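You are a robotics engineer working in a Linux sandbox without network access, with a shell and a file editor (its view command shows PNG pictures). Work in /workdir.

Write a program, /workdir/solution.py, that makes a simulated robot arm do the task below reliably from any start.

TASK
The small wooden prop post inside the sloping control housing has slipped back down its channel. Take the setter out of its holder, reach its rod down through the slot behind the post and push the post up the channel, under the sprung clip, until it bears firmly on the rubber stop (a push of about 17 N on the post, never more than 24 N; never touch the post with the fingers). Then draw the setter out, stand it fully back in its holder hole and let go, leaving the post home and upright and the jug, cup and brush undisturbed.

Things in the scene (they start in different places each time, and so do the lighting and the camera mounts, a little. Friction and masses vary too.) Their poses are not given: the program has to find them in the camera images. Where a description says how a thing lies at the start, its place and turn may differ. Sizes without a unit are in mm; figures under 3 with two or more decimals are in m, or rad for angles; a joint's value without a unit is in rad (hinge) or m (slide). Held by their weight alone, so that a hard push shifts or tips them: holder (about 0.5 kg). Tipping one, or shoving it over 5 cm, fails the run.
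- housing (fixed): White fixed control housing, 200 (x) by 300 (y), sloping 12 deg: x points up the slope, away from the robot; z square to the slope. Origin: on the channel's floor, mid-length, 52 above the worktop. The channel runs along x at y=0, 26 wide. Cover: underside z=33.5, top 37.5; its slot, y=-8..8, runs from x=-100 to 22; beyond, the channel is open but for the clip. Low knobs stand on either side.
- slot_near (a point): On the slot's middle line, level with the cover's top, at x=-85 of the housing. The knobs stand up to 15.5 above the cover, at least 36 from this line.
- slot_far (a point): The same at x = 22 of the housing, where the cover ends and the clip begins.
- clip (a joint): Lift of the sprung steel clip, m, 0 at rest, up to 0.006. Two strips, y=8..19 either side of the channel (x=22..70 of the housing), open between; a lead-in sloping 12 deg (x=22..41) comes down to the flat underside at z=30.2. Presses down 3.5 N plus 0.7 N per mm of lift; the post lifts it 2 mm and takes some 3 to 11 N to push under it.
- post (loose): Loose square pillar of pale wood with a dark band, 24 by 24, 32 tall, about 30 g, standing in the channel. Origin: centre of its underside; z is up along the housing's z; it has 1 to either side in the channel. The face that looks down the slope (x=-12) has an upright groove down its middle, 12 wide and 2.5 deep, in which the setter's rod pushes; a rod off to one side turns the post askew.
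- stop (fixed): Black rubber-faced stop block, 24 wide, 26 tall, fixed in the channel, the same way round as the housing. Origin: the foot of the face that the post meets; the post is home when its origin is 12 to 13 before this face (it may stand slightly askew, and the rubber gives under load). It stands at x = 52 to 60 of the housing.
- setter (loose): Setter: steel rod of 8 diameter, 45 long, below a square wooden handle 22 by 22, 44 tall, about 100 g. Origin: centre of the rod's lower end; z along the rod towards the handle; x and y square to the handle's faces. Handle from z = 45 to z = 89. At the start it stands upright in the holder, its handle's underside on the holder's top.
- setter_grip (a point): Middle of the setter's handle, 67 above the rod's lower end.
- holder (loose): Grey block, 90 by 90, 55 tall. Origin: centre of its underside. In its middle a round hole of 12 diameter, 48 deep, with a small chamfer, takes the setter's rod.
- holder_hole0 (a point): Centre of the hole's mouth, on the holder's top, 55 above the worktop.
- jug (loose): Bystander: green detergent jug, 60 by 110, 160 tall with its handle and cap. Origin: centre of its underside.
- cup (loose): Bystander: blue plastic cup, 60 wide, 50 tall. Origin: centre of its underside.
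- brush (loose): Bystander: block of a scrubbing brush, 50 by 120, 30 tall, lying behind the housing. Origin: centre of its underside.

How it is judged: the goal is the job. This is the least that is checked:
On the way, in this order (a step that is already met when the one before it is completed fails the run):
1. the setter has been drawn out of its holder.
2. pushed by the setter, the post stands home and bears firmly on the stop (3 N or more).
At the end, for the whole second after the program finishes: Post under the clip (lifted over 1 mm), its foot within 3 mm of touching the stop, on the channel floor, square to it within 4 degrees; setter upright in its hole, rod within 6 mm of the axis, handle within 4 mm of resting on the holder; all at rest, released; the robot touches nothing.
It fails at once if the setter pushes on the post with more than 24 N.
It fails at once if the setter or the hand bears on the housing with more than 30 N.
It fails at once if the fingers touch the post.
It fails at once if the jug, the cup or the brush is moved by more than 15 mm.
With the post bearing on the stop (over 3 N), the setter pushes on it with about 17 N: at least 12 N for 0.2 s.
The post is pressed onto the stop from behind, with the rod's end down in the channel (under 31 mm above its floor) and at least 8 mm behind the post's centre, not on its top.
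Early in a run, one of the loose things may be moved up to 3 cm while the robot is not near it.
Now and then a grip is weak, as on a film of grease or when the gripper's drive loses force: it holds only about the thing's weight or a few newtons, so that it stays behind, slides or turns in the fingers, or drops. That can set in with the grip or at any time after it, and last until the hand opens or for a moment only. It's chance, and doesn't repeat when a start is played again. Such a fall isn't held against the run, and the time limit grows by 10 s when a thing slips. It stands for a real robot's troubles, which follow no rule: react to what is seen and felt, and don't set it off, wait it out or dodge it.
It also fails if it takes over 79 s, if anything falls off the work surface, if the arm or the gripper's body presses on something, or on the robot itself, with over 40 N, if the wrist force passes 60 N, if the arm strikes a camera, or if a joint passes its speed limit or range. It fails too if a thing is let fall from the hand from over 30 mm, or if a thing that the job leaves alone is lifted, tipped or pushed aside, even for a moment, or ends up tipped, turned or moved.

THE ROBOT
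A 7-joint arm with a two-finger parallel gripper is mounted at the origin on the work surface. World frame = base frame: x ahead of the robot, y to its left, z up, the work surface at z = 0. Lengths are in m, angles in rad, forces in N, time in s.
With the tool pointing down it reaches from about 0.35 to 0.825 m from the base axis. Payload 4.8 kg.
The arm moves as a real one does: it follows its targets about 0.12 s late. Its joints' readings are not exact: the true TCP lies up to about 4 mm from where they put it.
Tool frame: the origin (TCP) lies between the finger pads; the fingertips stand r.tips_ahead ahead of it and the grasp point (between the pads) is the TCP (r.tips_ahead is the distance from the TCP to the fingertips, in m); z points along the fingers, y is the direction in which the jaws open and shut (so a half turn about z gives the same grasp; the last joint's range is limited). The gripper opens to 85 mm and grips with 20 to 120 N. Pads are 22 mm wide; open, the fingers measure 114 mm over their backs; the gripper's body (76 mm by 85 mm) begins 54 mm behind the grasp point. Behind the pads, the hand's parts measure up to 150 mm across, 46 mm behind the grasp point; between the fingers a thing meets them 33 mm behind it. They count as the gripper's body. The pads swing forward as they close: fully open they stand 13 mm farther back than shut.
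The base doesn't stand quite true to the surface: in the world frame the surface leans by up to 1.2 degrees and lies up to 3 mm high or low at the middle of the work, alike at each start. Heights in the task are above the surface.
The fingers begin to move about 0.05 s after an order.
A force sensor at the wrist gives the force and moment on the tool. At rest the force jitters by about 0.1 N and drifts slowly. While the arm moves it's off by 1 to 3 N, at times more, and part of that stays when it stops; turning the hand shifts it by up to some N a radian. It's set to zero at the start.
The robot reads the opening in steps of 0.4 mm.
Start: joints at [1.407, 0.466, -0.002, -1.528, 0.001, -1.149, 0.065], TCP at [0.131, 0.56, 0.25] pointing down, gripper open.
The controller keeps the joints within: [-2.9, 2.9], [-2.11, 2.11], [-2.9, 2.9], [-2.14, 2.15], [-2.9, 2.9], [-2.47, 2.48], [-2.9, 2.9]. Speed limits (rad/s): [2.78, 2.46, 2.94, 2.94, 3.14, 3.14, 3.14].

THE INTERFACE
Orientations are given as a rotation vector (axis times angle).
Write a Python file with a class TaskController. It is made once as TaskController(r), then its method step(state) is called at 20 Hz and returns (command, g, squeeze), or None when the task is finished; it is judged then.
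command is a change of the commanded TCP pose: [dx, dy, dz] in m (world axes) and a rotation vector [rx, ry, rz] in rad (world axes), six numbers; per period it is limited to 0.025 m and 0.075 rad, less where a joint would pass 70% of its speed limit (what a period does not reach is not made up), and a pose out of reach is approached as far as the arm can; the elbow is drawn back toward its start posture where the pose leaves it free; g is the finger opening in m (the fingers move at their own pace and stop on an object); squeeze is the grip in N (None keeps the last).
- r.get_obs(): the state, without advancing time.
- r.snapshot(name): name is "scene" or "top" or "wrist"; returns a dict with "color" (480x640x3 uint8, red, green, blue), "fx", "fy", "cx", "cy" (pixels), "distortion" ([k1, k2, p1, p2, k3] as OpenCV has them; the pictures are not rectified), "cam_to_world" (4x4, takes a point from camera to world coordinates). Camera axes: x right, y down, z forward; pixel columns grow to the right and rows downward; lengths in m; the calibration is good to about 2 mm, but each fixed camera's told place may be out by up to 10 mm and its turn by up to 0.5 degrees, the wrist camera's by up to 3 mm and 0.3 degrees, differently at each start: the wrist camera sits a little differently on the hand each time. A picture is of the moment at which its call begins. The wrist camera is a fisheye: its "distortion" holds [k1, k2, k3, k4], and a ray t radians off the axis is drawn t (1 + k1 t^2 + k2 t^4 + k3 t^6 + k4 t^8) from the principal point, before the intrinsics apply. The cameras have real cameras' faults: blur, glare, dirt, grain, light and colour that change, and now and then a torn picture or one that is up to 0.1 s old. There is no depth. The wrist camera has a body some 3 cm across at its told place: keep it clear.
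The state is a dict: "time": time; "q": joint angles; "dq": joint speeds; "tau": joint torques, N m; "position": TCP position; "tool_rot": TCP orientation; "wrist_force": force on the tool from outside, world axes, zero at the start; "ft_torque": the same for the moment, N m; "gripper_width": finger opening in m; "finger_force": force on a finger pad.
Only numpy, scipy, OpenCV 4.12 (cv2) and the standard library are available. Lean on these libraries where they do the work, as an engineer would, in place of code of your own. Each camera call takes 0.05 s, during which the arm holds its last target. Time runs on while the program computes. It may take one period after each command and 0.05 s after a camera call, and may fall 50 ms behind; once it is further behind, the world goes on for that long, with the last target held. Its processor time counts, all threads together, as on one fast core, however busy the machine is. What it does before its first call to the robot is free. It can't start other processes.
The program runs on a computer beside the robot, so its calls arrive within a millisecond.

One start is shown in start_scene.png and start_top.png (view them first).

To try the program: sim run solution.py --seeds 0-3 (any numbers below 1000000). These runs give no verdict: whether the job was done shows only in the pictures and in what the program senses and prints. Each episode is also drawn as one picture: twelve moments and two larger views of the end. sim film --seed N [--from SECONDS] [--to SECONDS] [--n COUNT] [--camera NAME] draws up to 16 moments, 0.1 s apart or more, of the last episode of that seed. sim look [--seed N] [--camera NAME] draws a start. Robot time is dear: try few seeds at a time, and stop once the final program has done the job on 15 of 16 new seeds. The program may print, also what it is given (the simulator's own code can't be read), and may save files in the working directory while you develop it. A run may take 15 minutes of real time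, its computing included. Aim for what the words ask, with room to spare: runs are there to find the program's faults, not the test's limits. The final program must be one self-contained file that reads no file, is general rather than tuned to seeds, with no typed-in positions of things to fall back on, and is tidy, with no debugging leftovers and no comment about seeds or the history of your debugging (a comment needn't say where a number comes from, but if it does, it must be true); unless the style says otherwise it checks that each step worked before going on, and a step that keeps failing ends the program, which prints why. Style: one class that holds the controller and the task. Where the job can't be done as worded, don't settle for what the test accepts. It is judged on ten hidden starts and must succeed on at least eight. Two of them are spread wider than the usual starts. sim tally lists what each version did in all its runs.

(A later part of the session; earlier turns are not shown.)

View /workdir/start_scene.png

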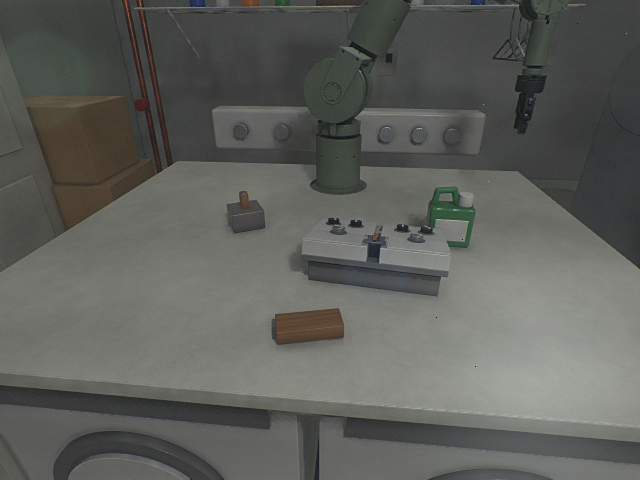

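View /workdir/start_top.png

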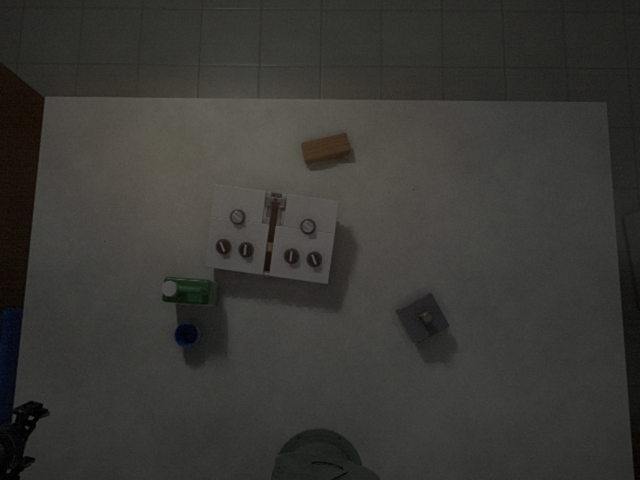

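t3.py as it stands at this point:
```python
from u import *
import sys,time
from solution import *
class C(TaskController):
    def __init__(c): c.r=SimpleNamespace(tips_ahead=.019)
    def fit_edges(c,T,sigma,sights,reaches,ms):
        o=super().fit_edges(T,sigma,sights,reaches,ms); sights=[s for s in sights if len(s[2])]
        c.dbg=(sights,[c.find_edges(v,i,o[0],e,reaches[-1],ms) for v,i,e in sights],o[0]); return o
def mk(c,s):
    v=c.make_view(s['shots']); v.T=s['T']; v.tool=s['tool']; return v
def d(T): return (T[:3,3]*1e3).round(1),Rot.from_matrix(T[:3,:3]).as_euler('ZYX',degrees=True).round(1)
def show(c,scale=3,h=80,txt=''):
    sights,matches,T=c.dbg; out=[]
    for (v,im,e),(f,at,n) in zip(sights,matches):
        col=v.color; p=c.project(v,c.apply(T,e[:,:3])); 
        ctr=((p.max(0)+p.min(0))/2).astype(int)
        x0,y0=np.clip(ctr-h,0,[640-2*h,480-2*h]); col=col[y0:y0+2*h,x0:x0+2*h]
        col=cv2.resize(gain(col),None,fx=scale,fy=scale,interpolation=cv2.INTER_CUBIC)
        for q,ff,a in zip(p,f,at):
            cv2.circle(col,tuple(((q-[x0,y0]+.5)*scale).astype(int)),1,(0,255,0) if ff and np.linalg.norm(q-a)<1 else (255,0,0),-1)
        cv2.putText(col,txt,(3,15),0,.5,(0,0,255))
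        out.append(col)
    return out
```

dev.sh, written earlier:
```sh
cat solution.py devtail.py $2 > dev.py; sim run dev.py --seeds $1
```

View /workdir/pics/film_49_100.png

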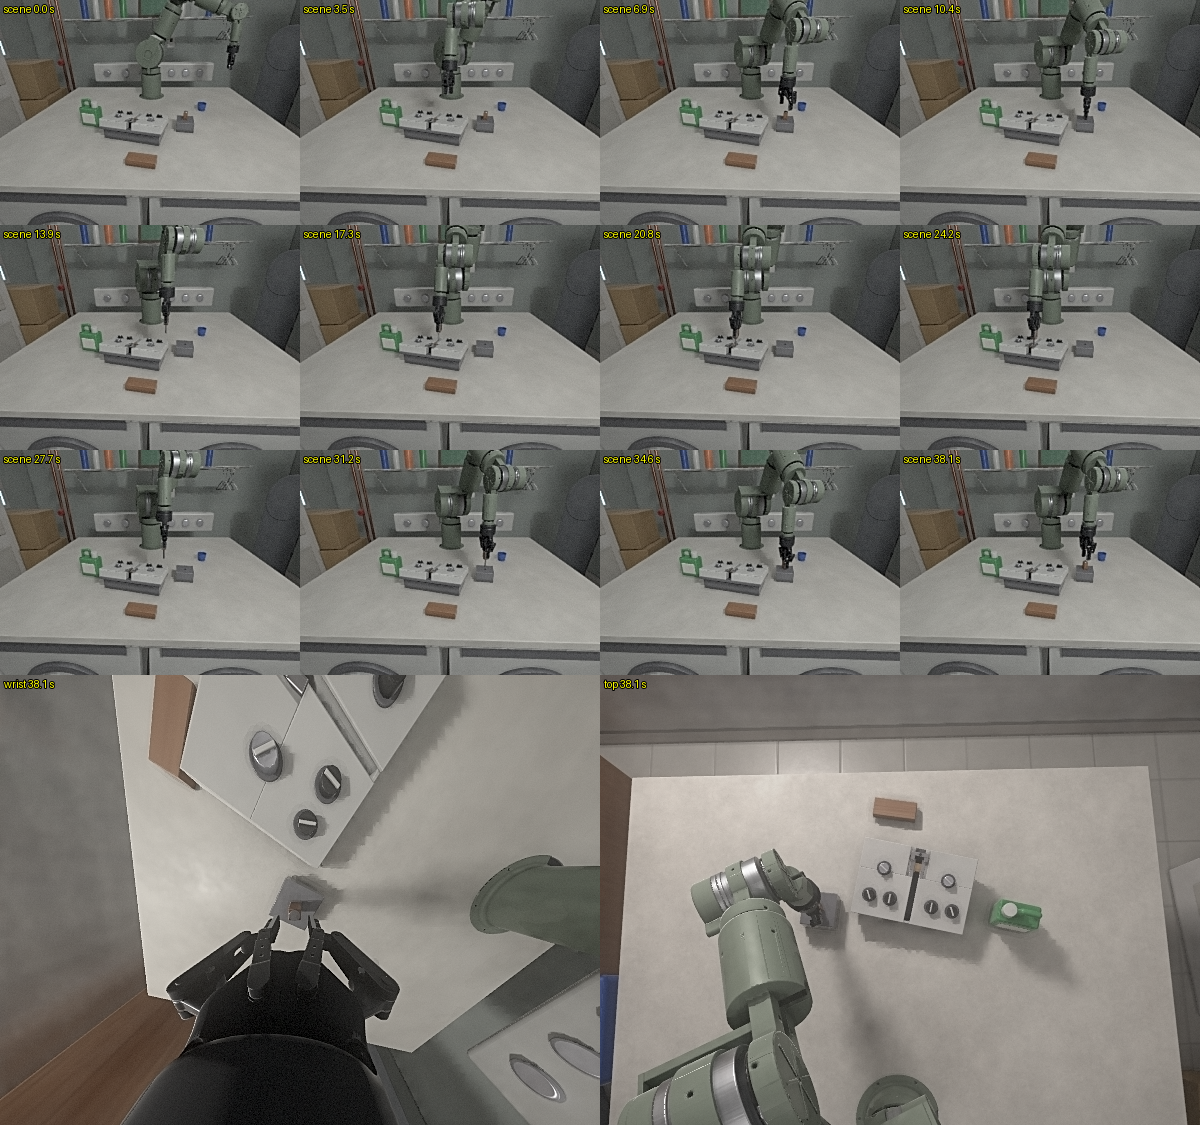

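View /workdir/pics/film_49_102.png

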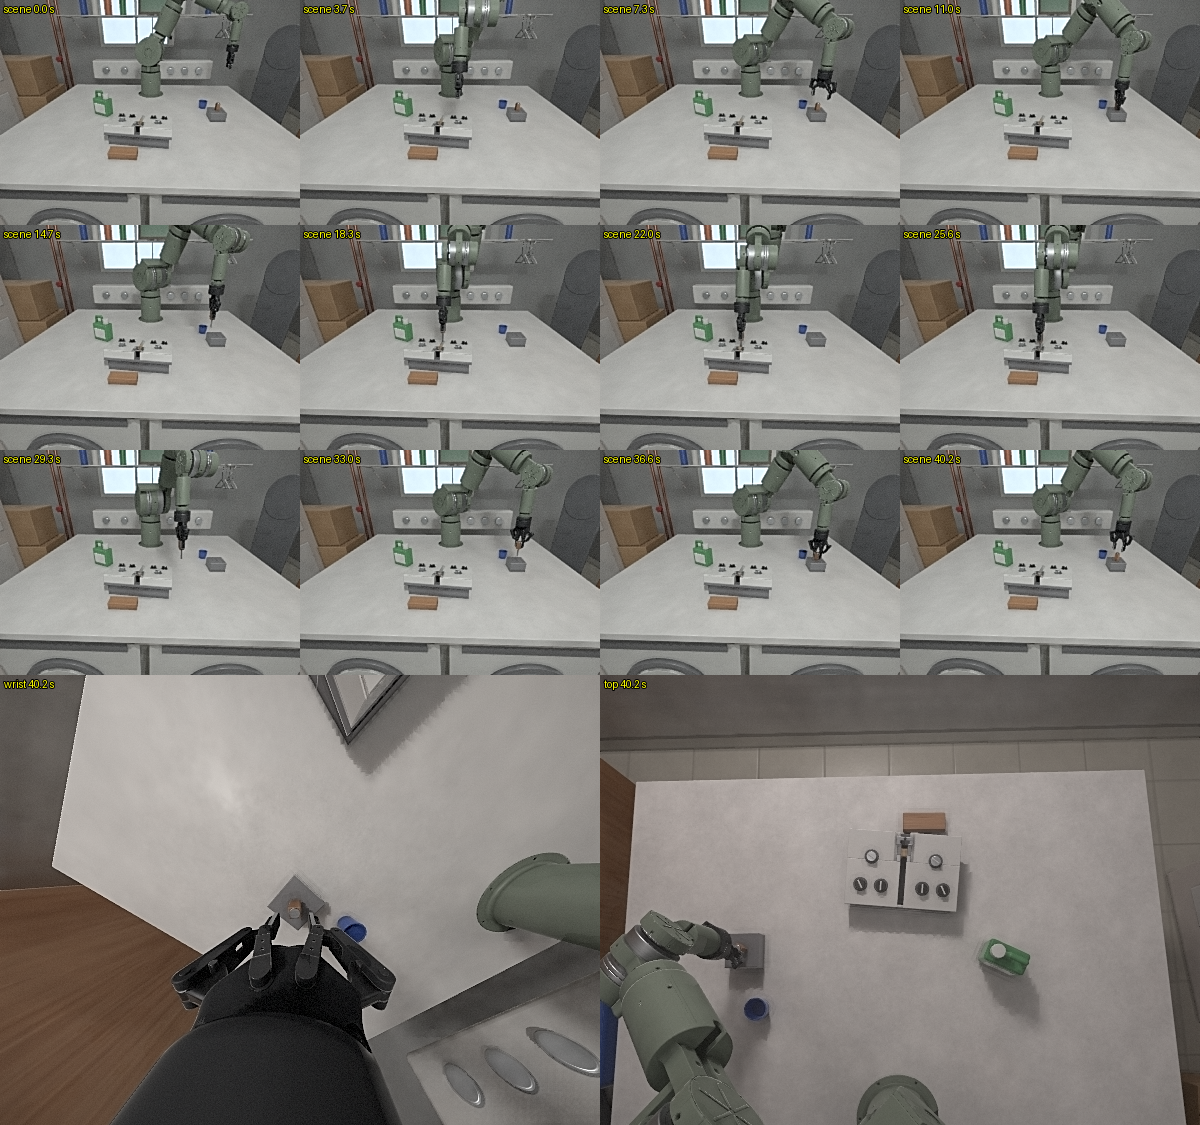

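```bash
cd /workdir && sim run solution.py --seeds 104-109
```

```text
seed 104: ran (46.36 s, 0.51 s of it while the program computed)
  peaks (forces smoothed over 0.04 s; joint_speed as a share of its limit): {'wrist_N': 17.28, 'joint_speed': 0.28}
  printed:
     12.2 s  trouble: the grip is weak, so the setter has been put back
     32.2 s  pressed with 16.9 N, the post's front at x = 56.7 mm
     43.3 s  the rod is 44.9 mm down the hole
     44.9 s  done: the post is home and the setter stands in its holder
seed 105: ran (38.23 s, 0.53 s of it while the program computed)
  peaks (forces smoothed over 0.04 s; joint_speed as a share of its limit): {'wrist_N': 17.17, 'joint_speed': 0.26}
  printed:
     24.5 s  pressed with 16.7 N, the post's front at x = 56.4 mm
     35.1 s  the rod is 45.2 mm down the hole
     36.8 s  done: the post is home and the setter stands in its holder
seed 106: ran (39.2 s, 0.55 s of it while the program computed)
  peaks (forces smoothed over 0.04 s; joint_speed as a share of its limit): {'wrist_N': 16.7, 'joint_speed': 0.21}
  printed:
     24.9 s  pressed with 16.4 N, the post's front at x = 60.8 mm
     36.0 s  the rod is 43.9 mm down the hole
     37.8 s  done: the post is home and the setter stands in its holder
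seed 107: ran (40.03 s, 0.53 s of it while the program computed)
  peaks (forces smoothed over 0.04 s; joint_speed as a share of its limit): {'wrist_N': 17.16, 'joint_speed': 0.24}
  printed:
     25.2 s  pressed with 16.9 N, the post's front at x = 57.0 mm
     36.6 s  the rod is 44.3 mm down the hole
     38.6 s  done: the post is home and the setter stands in its holder
seed 108: ran (38.66 s, 0.56 s of it while the program computed)
  peaks (forces smoothed over 0.04 s; joint_speed as a share of its limit): {'wrist_N': 16.5, 'joint_speed': 0.19}
  printed:
     23.9 s  pressed with 16.3 N, the post's front at x = 55.2 mm
     35.5 s  the rod is 44.9 mm down the hole
     37.2 s  done: the post is home and the setter stands in its holder
seed 109: ran (38.79 s, 0.54 s of it while the program computed)
  peaks (forces smoothed over 0.04 s; joint_speed as a share of its limit): {'wrist_N': 18.78, 'joint_speed': 0.25}
  printed:
     24.5 s  pressed with 16.5 N, the post's front at x = 58.9 mm
     35.7 s  the rod is 45.2 mm down the hole
     37.3 s  done: the post is home and the setter stands in its holder
seed 104 drawn, picture: /workdir/pics/film_55_104.png
seed 105 drawn, picture: /workdir/pics/film_55_105.png
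seed 106 drawn, picture: /workdir/pics/film_55_106.png
seed 107 drawn, picture: /workdir/pics/film_55_107.png
seed 108 drawn, picture: /workdir/pics/film_55_108.png
seed 109 drawn, picture: /workdir/pics/film_55_109.png
6 run
```

```bash
cd /workdir && sim run solution.py --seeds 110-115
```

```text
seed 110: ran (37.05 s, 0.5 s of it while the program computed)
  peaks (forces smoothed over 0.04 s; joint_speed as a share of its limit): {'wrist_N': 23.45, 'joint_speed': 0.23}
  printed:
     23.2 s  pressed with 16.5 N, the post's front at x = 55.6 mm
     34.0 s  the rod is 46.4 mm down the hole
     35.6 s  done: the post is home and the setter stands in its holder
seed 111: ran (37.08 s, 0.48 s of it while the program computed)
  peaks (forces smoothed over 0.04 s; joint_speed as a share of its limit): {'wrist_N': 24.02, 'joint_speed': 0.28}
  printed:
     23.6 s  pressed with 16.4 N, the post's front at x = 59.3 mm
     33.9 s  the rod is 45.2 mm down the hole
     35.6 s  done: the post is home and the setter stands in its holder
seed 112: ran (36.67 s, 0.57 s of it while the program computed)
  peaks (forces smoothed over 0.04 s; joint_speed as a share of its limit): {'wrist_N': 16.92, 'joint_speed': 0.28}
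  printed:
     22.9 s  pressed with 16.5 N, the post's front at x = 54.0 mm
     33.6 s  the rod is 43.7 mm down the hole
     35.2 s  done: the post is home and the setter stands in its holder
seed 113: ran (40.06 s, 0.51 s of it while the program computed)
  peaks (forces smoothed over 0.04 s; joint_speed as a share of its limit): {'wrist_N': 17.14, 'joint_speed': 0.19}
  printed:
     25.6 s  pressed with 16.7 N, the post's front at x = 57.2 mm
     37.0 s  the rod is 44.9 mm down the hole
     38.6 s  done: the post is home and the setter stands in its holder
seed 114: ran (38.57 s, 0.52 s of it while the program computed)
  peaks (forces smoothed over 0.04 s; joint_speed as a share of its limit): {'wrist_N': 23.9, 'joint_speed': 0.27}
  printed:
     24.2 s  pressed with 16.5 N, the post's front at x = 57.9 mm
     35.5 s  the rod is 45.5 mm down the hole
     37.1 s  done: the post is home and the setter stands in its holder
seed 115: ran (38.91 s, 0.56 s of it while the program computed)
  peaks (forces smoothed over 0.04 s; joint_speed as a share of its limit): {'wrist_N': 17.2, 'joint_speed': 0.28}
  printed:
     24.4 s  pressed with 16.5 N, the post's front at x = 53.0 mm
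     35.8 s  the rod is 44.9 mm down the hole
     37.5 s  done: the post is home and the setter stands in its holder
seed 110 drawn, picture: /workdir/pics/film_61_110.png
seed 111 drawn, picture: /workdir/pics/film_61_111.png
seed 112 drawn, picture: /workdir/pics/film_61_112.png
seed 113 drawn, picture: /workdir/pics/film_61_113.png
seed 114 drawn, picture: /workdir/pics/film_61_114.png
seed 115 drawn, picture: /workdir/pics/film_61_115.png
6 run
```

```bash
cd /workdir && sh dev.sh 110,111,114 | grep -E "seed|peaks|pkl|press|depth|trouble|done"; python3 - <<'X'
from t3 import *
np.set_printoptions(linewidth=220,precision=1,suppress=True)
import os
for f in sorted(glob.glob('d/run_*'),key=os.path.getmtime)[-3:]:
    l,sn=pickle.load(open(f,'rb')); F=np.array([x['wrist_force'] for x in l]); n=np.linalg.norm(F,axis=1); t=np.array([x['time'] for x in l])
    print(f,[(a,b,round(n[(t>a)&(t<=b)].max(),1)) for a,b in ((0,15),(15,28),(28,40))])
    k=np.argmax(n*(t>28)); print(t[k],F[k-4:k+10,2])
X
```

```text
seed 110: ran (37.1 s, 0.55 s of it while the program computed)
  peaks (forces smoothed over 0.04 s; joint_speed as a share of its limit): {'wrist_N': 16.99, 'joint_speed': 0.23}
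    /workdir/d/run_96548358.pkl
     23.2 s  pressed with 16.4 N, the post's front at x = 55.6 mm
     23.2 press: F max [16.26  1.02  3.19] err y -0.55 0.96 z -0.71 0.72 y 0.0
     23.9 after press [14.3 14.3 14.7 14.8 15.2 15.2 15.2 15.5 15.4 16.3 16.4 17.   9.8  2.9 -0.2  0.3  0.1 -0.4 -0.2 -0. ]
     34.0 depth 46.17 [  0.     0.   -47.56] [-0.95  0.67  4.03]
     35.6 s  done: the post is home and the setter stands in its holder
seed 111: ran (37.23 s, 0.53 s of it while the program computed)
  peaks (forces smoothed over 0.04 s; joint_speed as a share of its limit): {'wrist_N': 26.3, 'joint_speed': 0.29}
    /workdir/d/run_96547392.pkl
     23.6 s  pressed with 16.5 N, the post's front at x = 59.3 mm
     23.6 press: F max [16.27  2.2   3.87] err y -1.38 1.92 z -0.93 0.79 y -0.05
     24.3 after press [13.6 14.1 14.7 14.9 15.2 15.6 15.8 16.1 16.  16.3 16.5 16.7 10.3  2.7  0.  -0.3  0.1 -0.1 -0.3  0. ]
     34.1 depth 45.49 [  0.     0.   -46.93] [ 0.33  4.36 24.46]
     35.8 s  done: the post is home and the setter stands in its holder
seed 114: ran (38.42 s, 0.37 s of it while the program computed)
  peaks (forces smoothed over 0.04 s; joint_speed as a share of its limit): {'wrist_N': 23.98, 'joint_speed': 0.27}
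    /workdir/d/run_96548022.pkl
     24.1 s  pressed with 16.8 N, the post's front at x = 57.9 mm
     24.1 press: F max [15.72  1.28  3.76] err y -1.75 2.65 z -0.68 0.68 y 0.0
     24.7 after press [13.5 13.9 14.3 14.4 14.8 14.9 15.3 15.2 15.7 15.7 16.8 17.4  9.3  0.1 -0.4 -0.   0.3  0.2  0.1 -0.2]
     35.3 depth 45.5 [  0.     0.   -46.93] [-3.11  2.2  20.07]
     37.0 s  done: the post is home and the setter stands in its holder
seed 110 drawn, picture: /workdir/pics/film_64_110.png
seed 111 drawn, picture: /workdir/pics/film_64_111.png
seed 114 drawn, picture: /workdir/pics/film_64_114.png
d/run_96548022.pkl [(0, 15, np.float64(3.1)), (15, 28, np.float64(19.5)), (28, 40, np.float64(31.1))]
35.3667 [-1.  -1.3 -0.1 19.3 30.6  0.4  0.1  0.  -0.4 -0.2 -0.3 -0.4 -0.2 -0.2]
d/run_96547392.pkl [(0, 15, np.float64(5.9)), (15, 28, np.float64(18.4)), (28, 40, np.float64(31.9))]
34.1333 [-0.6 -0.8  2.7 24.1 31.5  0.7  0.3  0.3  0.4  0.3  0.4  0.2  0.4  0.2]
d/run_96548358.pkl [(0, 15, np.float64(3.9)), (15, 28, np.float64(19.2)), (28, 40, np.float64(21.0))]
34.05 [-0.7 -0.6 -0.6  3.3 20.3  0.7  0.3  0.1  0.1  0.   0.1  0.1  0.   0.1]
```

```bash
cd /workdir && python3 - <<'X'
from t3 import *
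import os
ims=[]
for s in range(100,116):
    f=sorted(glob.glob(f'pics/film_*_{s}.png'),key=os.path.getmtime)[0]; im=cv2.imread(f)[...,::-1]
    a=cv2.resize(im[860:960,245:345],(240,240),interpolation=cv2.INTER_CUBIC); b=cv2.resize(im[790:950,820:980],(240,240),interpolation=cv2.INTER_CUBIC)
    o=np.ascontiguousarray(np.hstack([a,b])); cv2.putText(o,str(s),(3,15),0,.5,(255,0,0)); ims.append(o)
save('m.png',tile(ims,4))
c=C(); ims=[]
for f in sorted(glob.glob('d/run_*'),key=os.path.getmtime)[-3:]:
    l,sn=pickle.load(open(f,'rb')); s=[s for s in sn if 24<s['t']<29][0]; v=mk(c,s)
    ims.append(gain(c.flatten(v,v.color,s['H']@c.pose((.045,0,POST_TOP)),(.04,.03),.125*MM)))
save('m2.png',tile(ims,3))
X
sim tally | tail -8
```

View /workdir/m.png

View /workdir/m2.png

```text
version 12, dev.py: 3 runs, on seeds 12-14; peak wrist force 23 N, highest fall 102 mm, largest shift of a thing to be left alone 0 mm
version 13, dev.py: 3 runs, on seeds 15-17; peak wrist force 50 N, highest fall 57 mm, largest shift of a thing to be left alone 0 mm
version 14, dev.py: 2 runs, on seeds 15,17; peak wrist force 66 N, highest fall 8 mm, largest shift of a thing to be left alone 0 mm
version 15, dev.py: 3 runs, on seeds 18-20; peak wrist force 71 N, highest fall 50 mm, largest shift of a thing to be left alone 0 mm
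version 16, dev.py: 1 runs, on seeds 19; peak wrist force 62 N, highest fall 23 mm, largest shift of a thing to be left alone 0 mm
version 17, dev.py: 2 runs, on seeds 21-22; peak wrist force 17 N, highest fall 61 mm, largest shift of a thing to be left alone 0 mm
version 18, solution.py as it stands: 16 runs, on seeds 100-115; peak wrist force 24 N, highest fall 1 mm, largest shift of a thing to be left alone 0 mm
version 19, dev.py: 3 runs, on seeds 110-111,114; peak wrist force 26 N, highest fall 0 mm, largest shift of a thing to be left alone 0 mm
```

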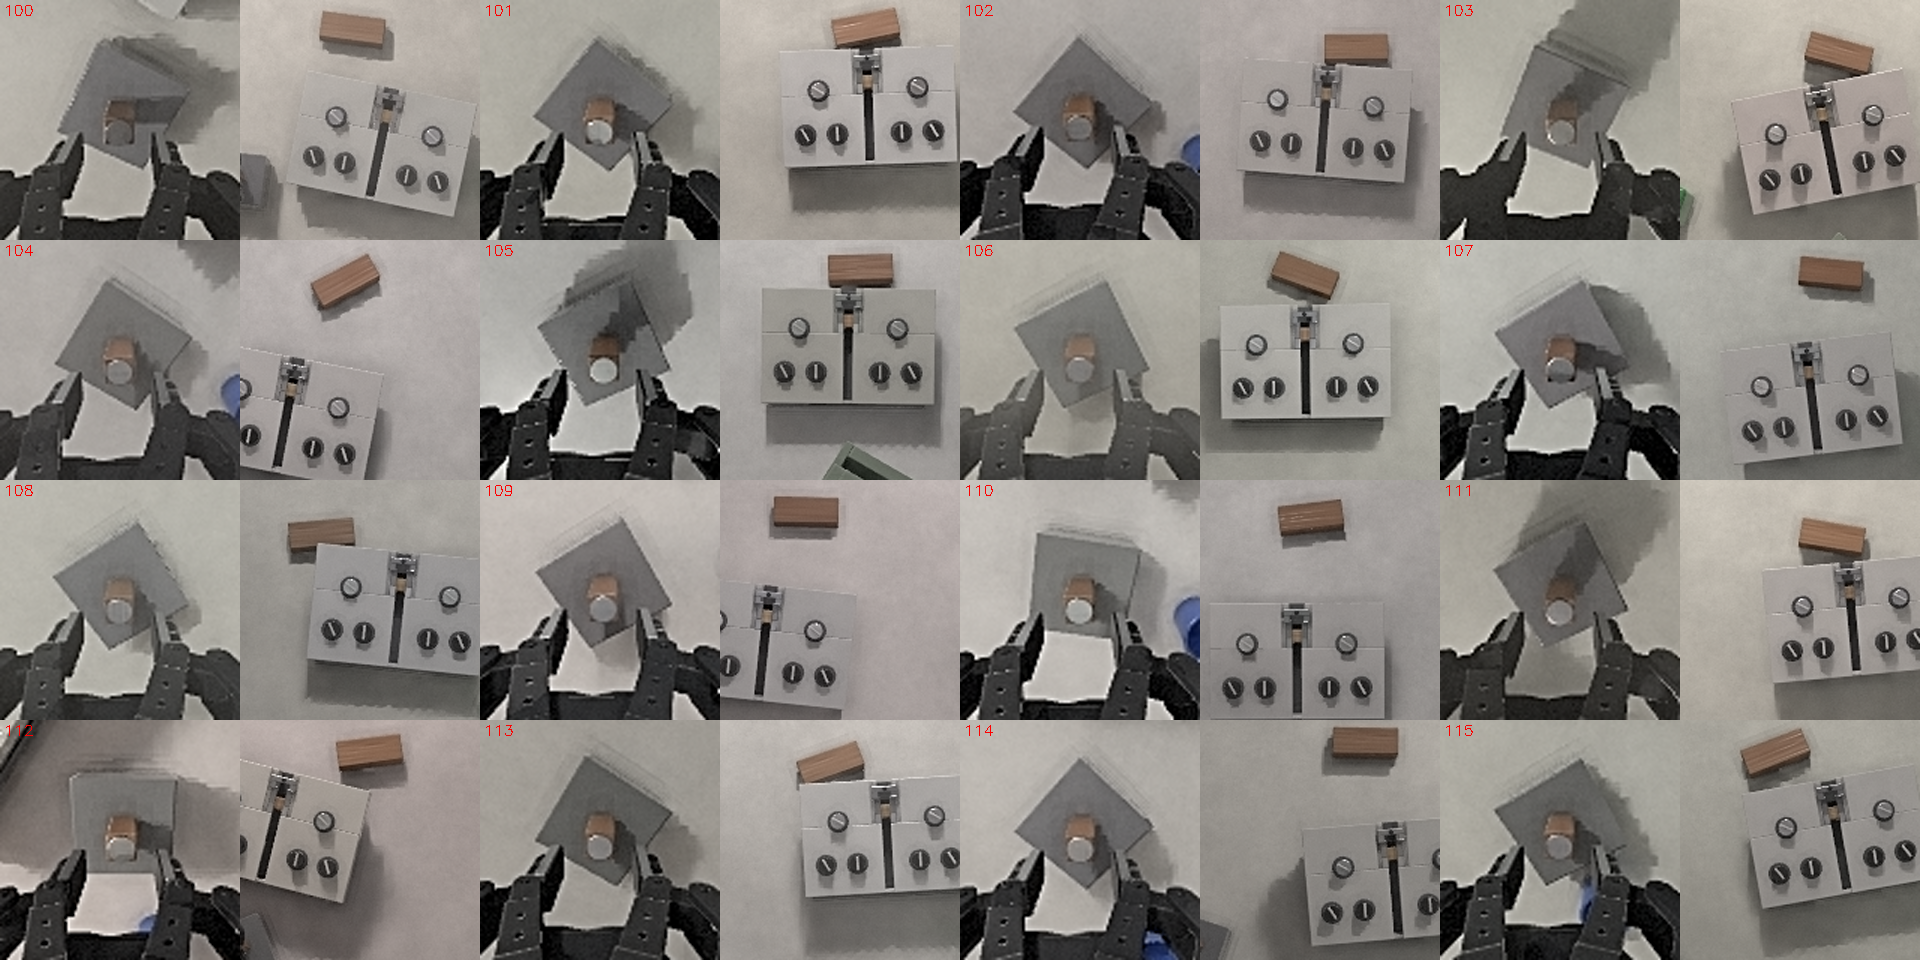

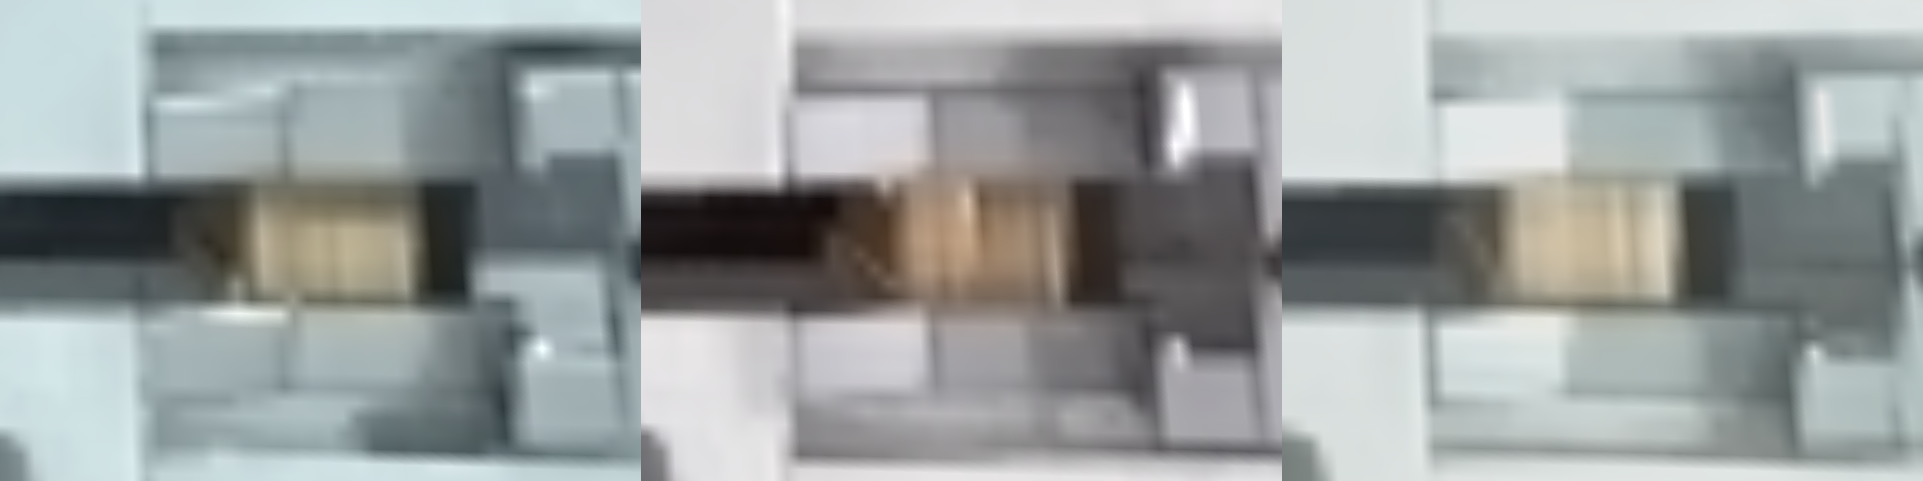

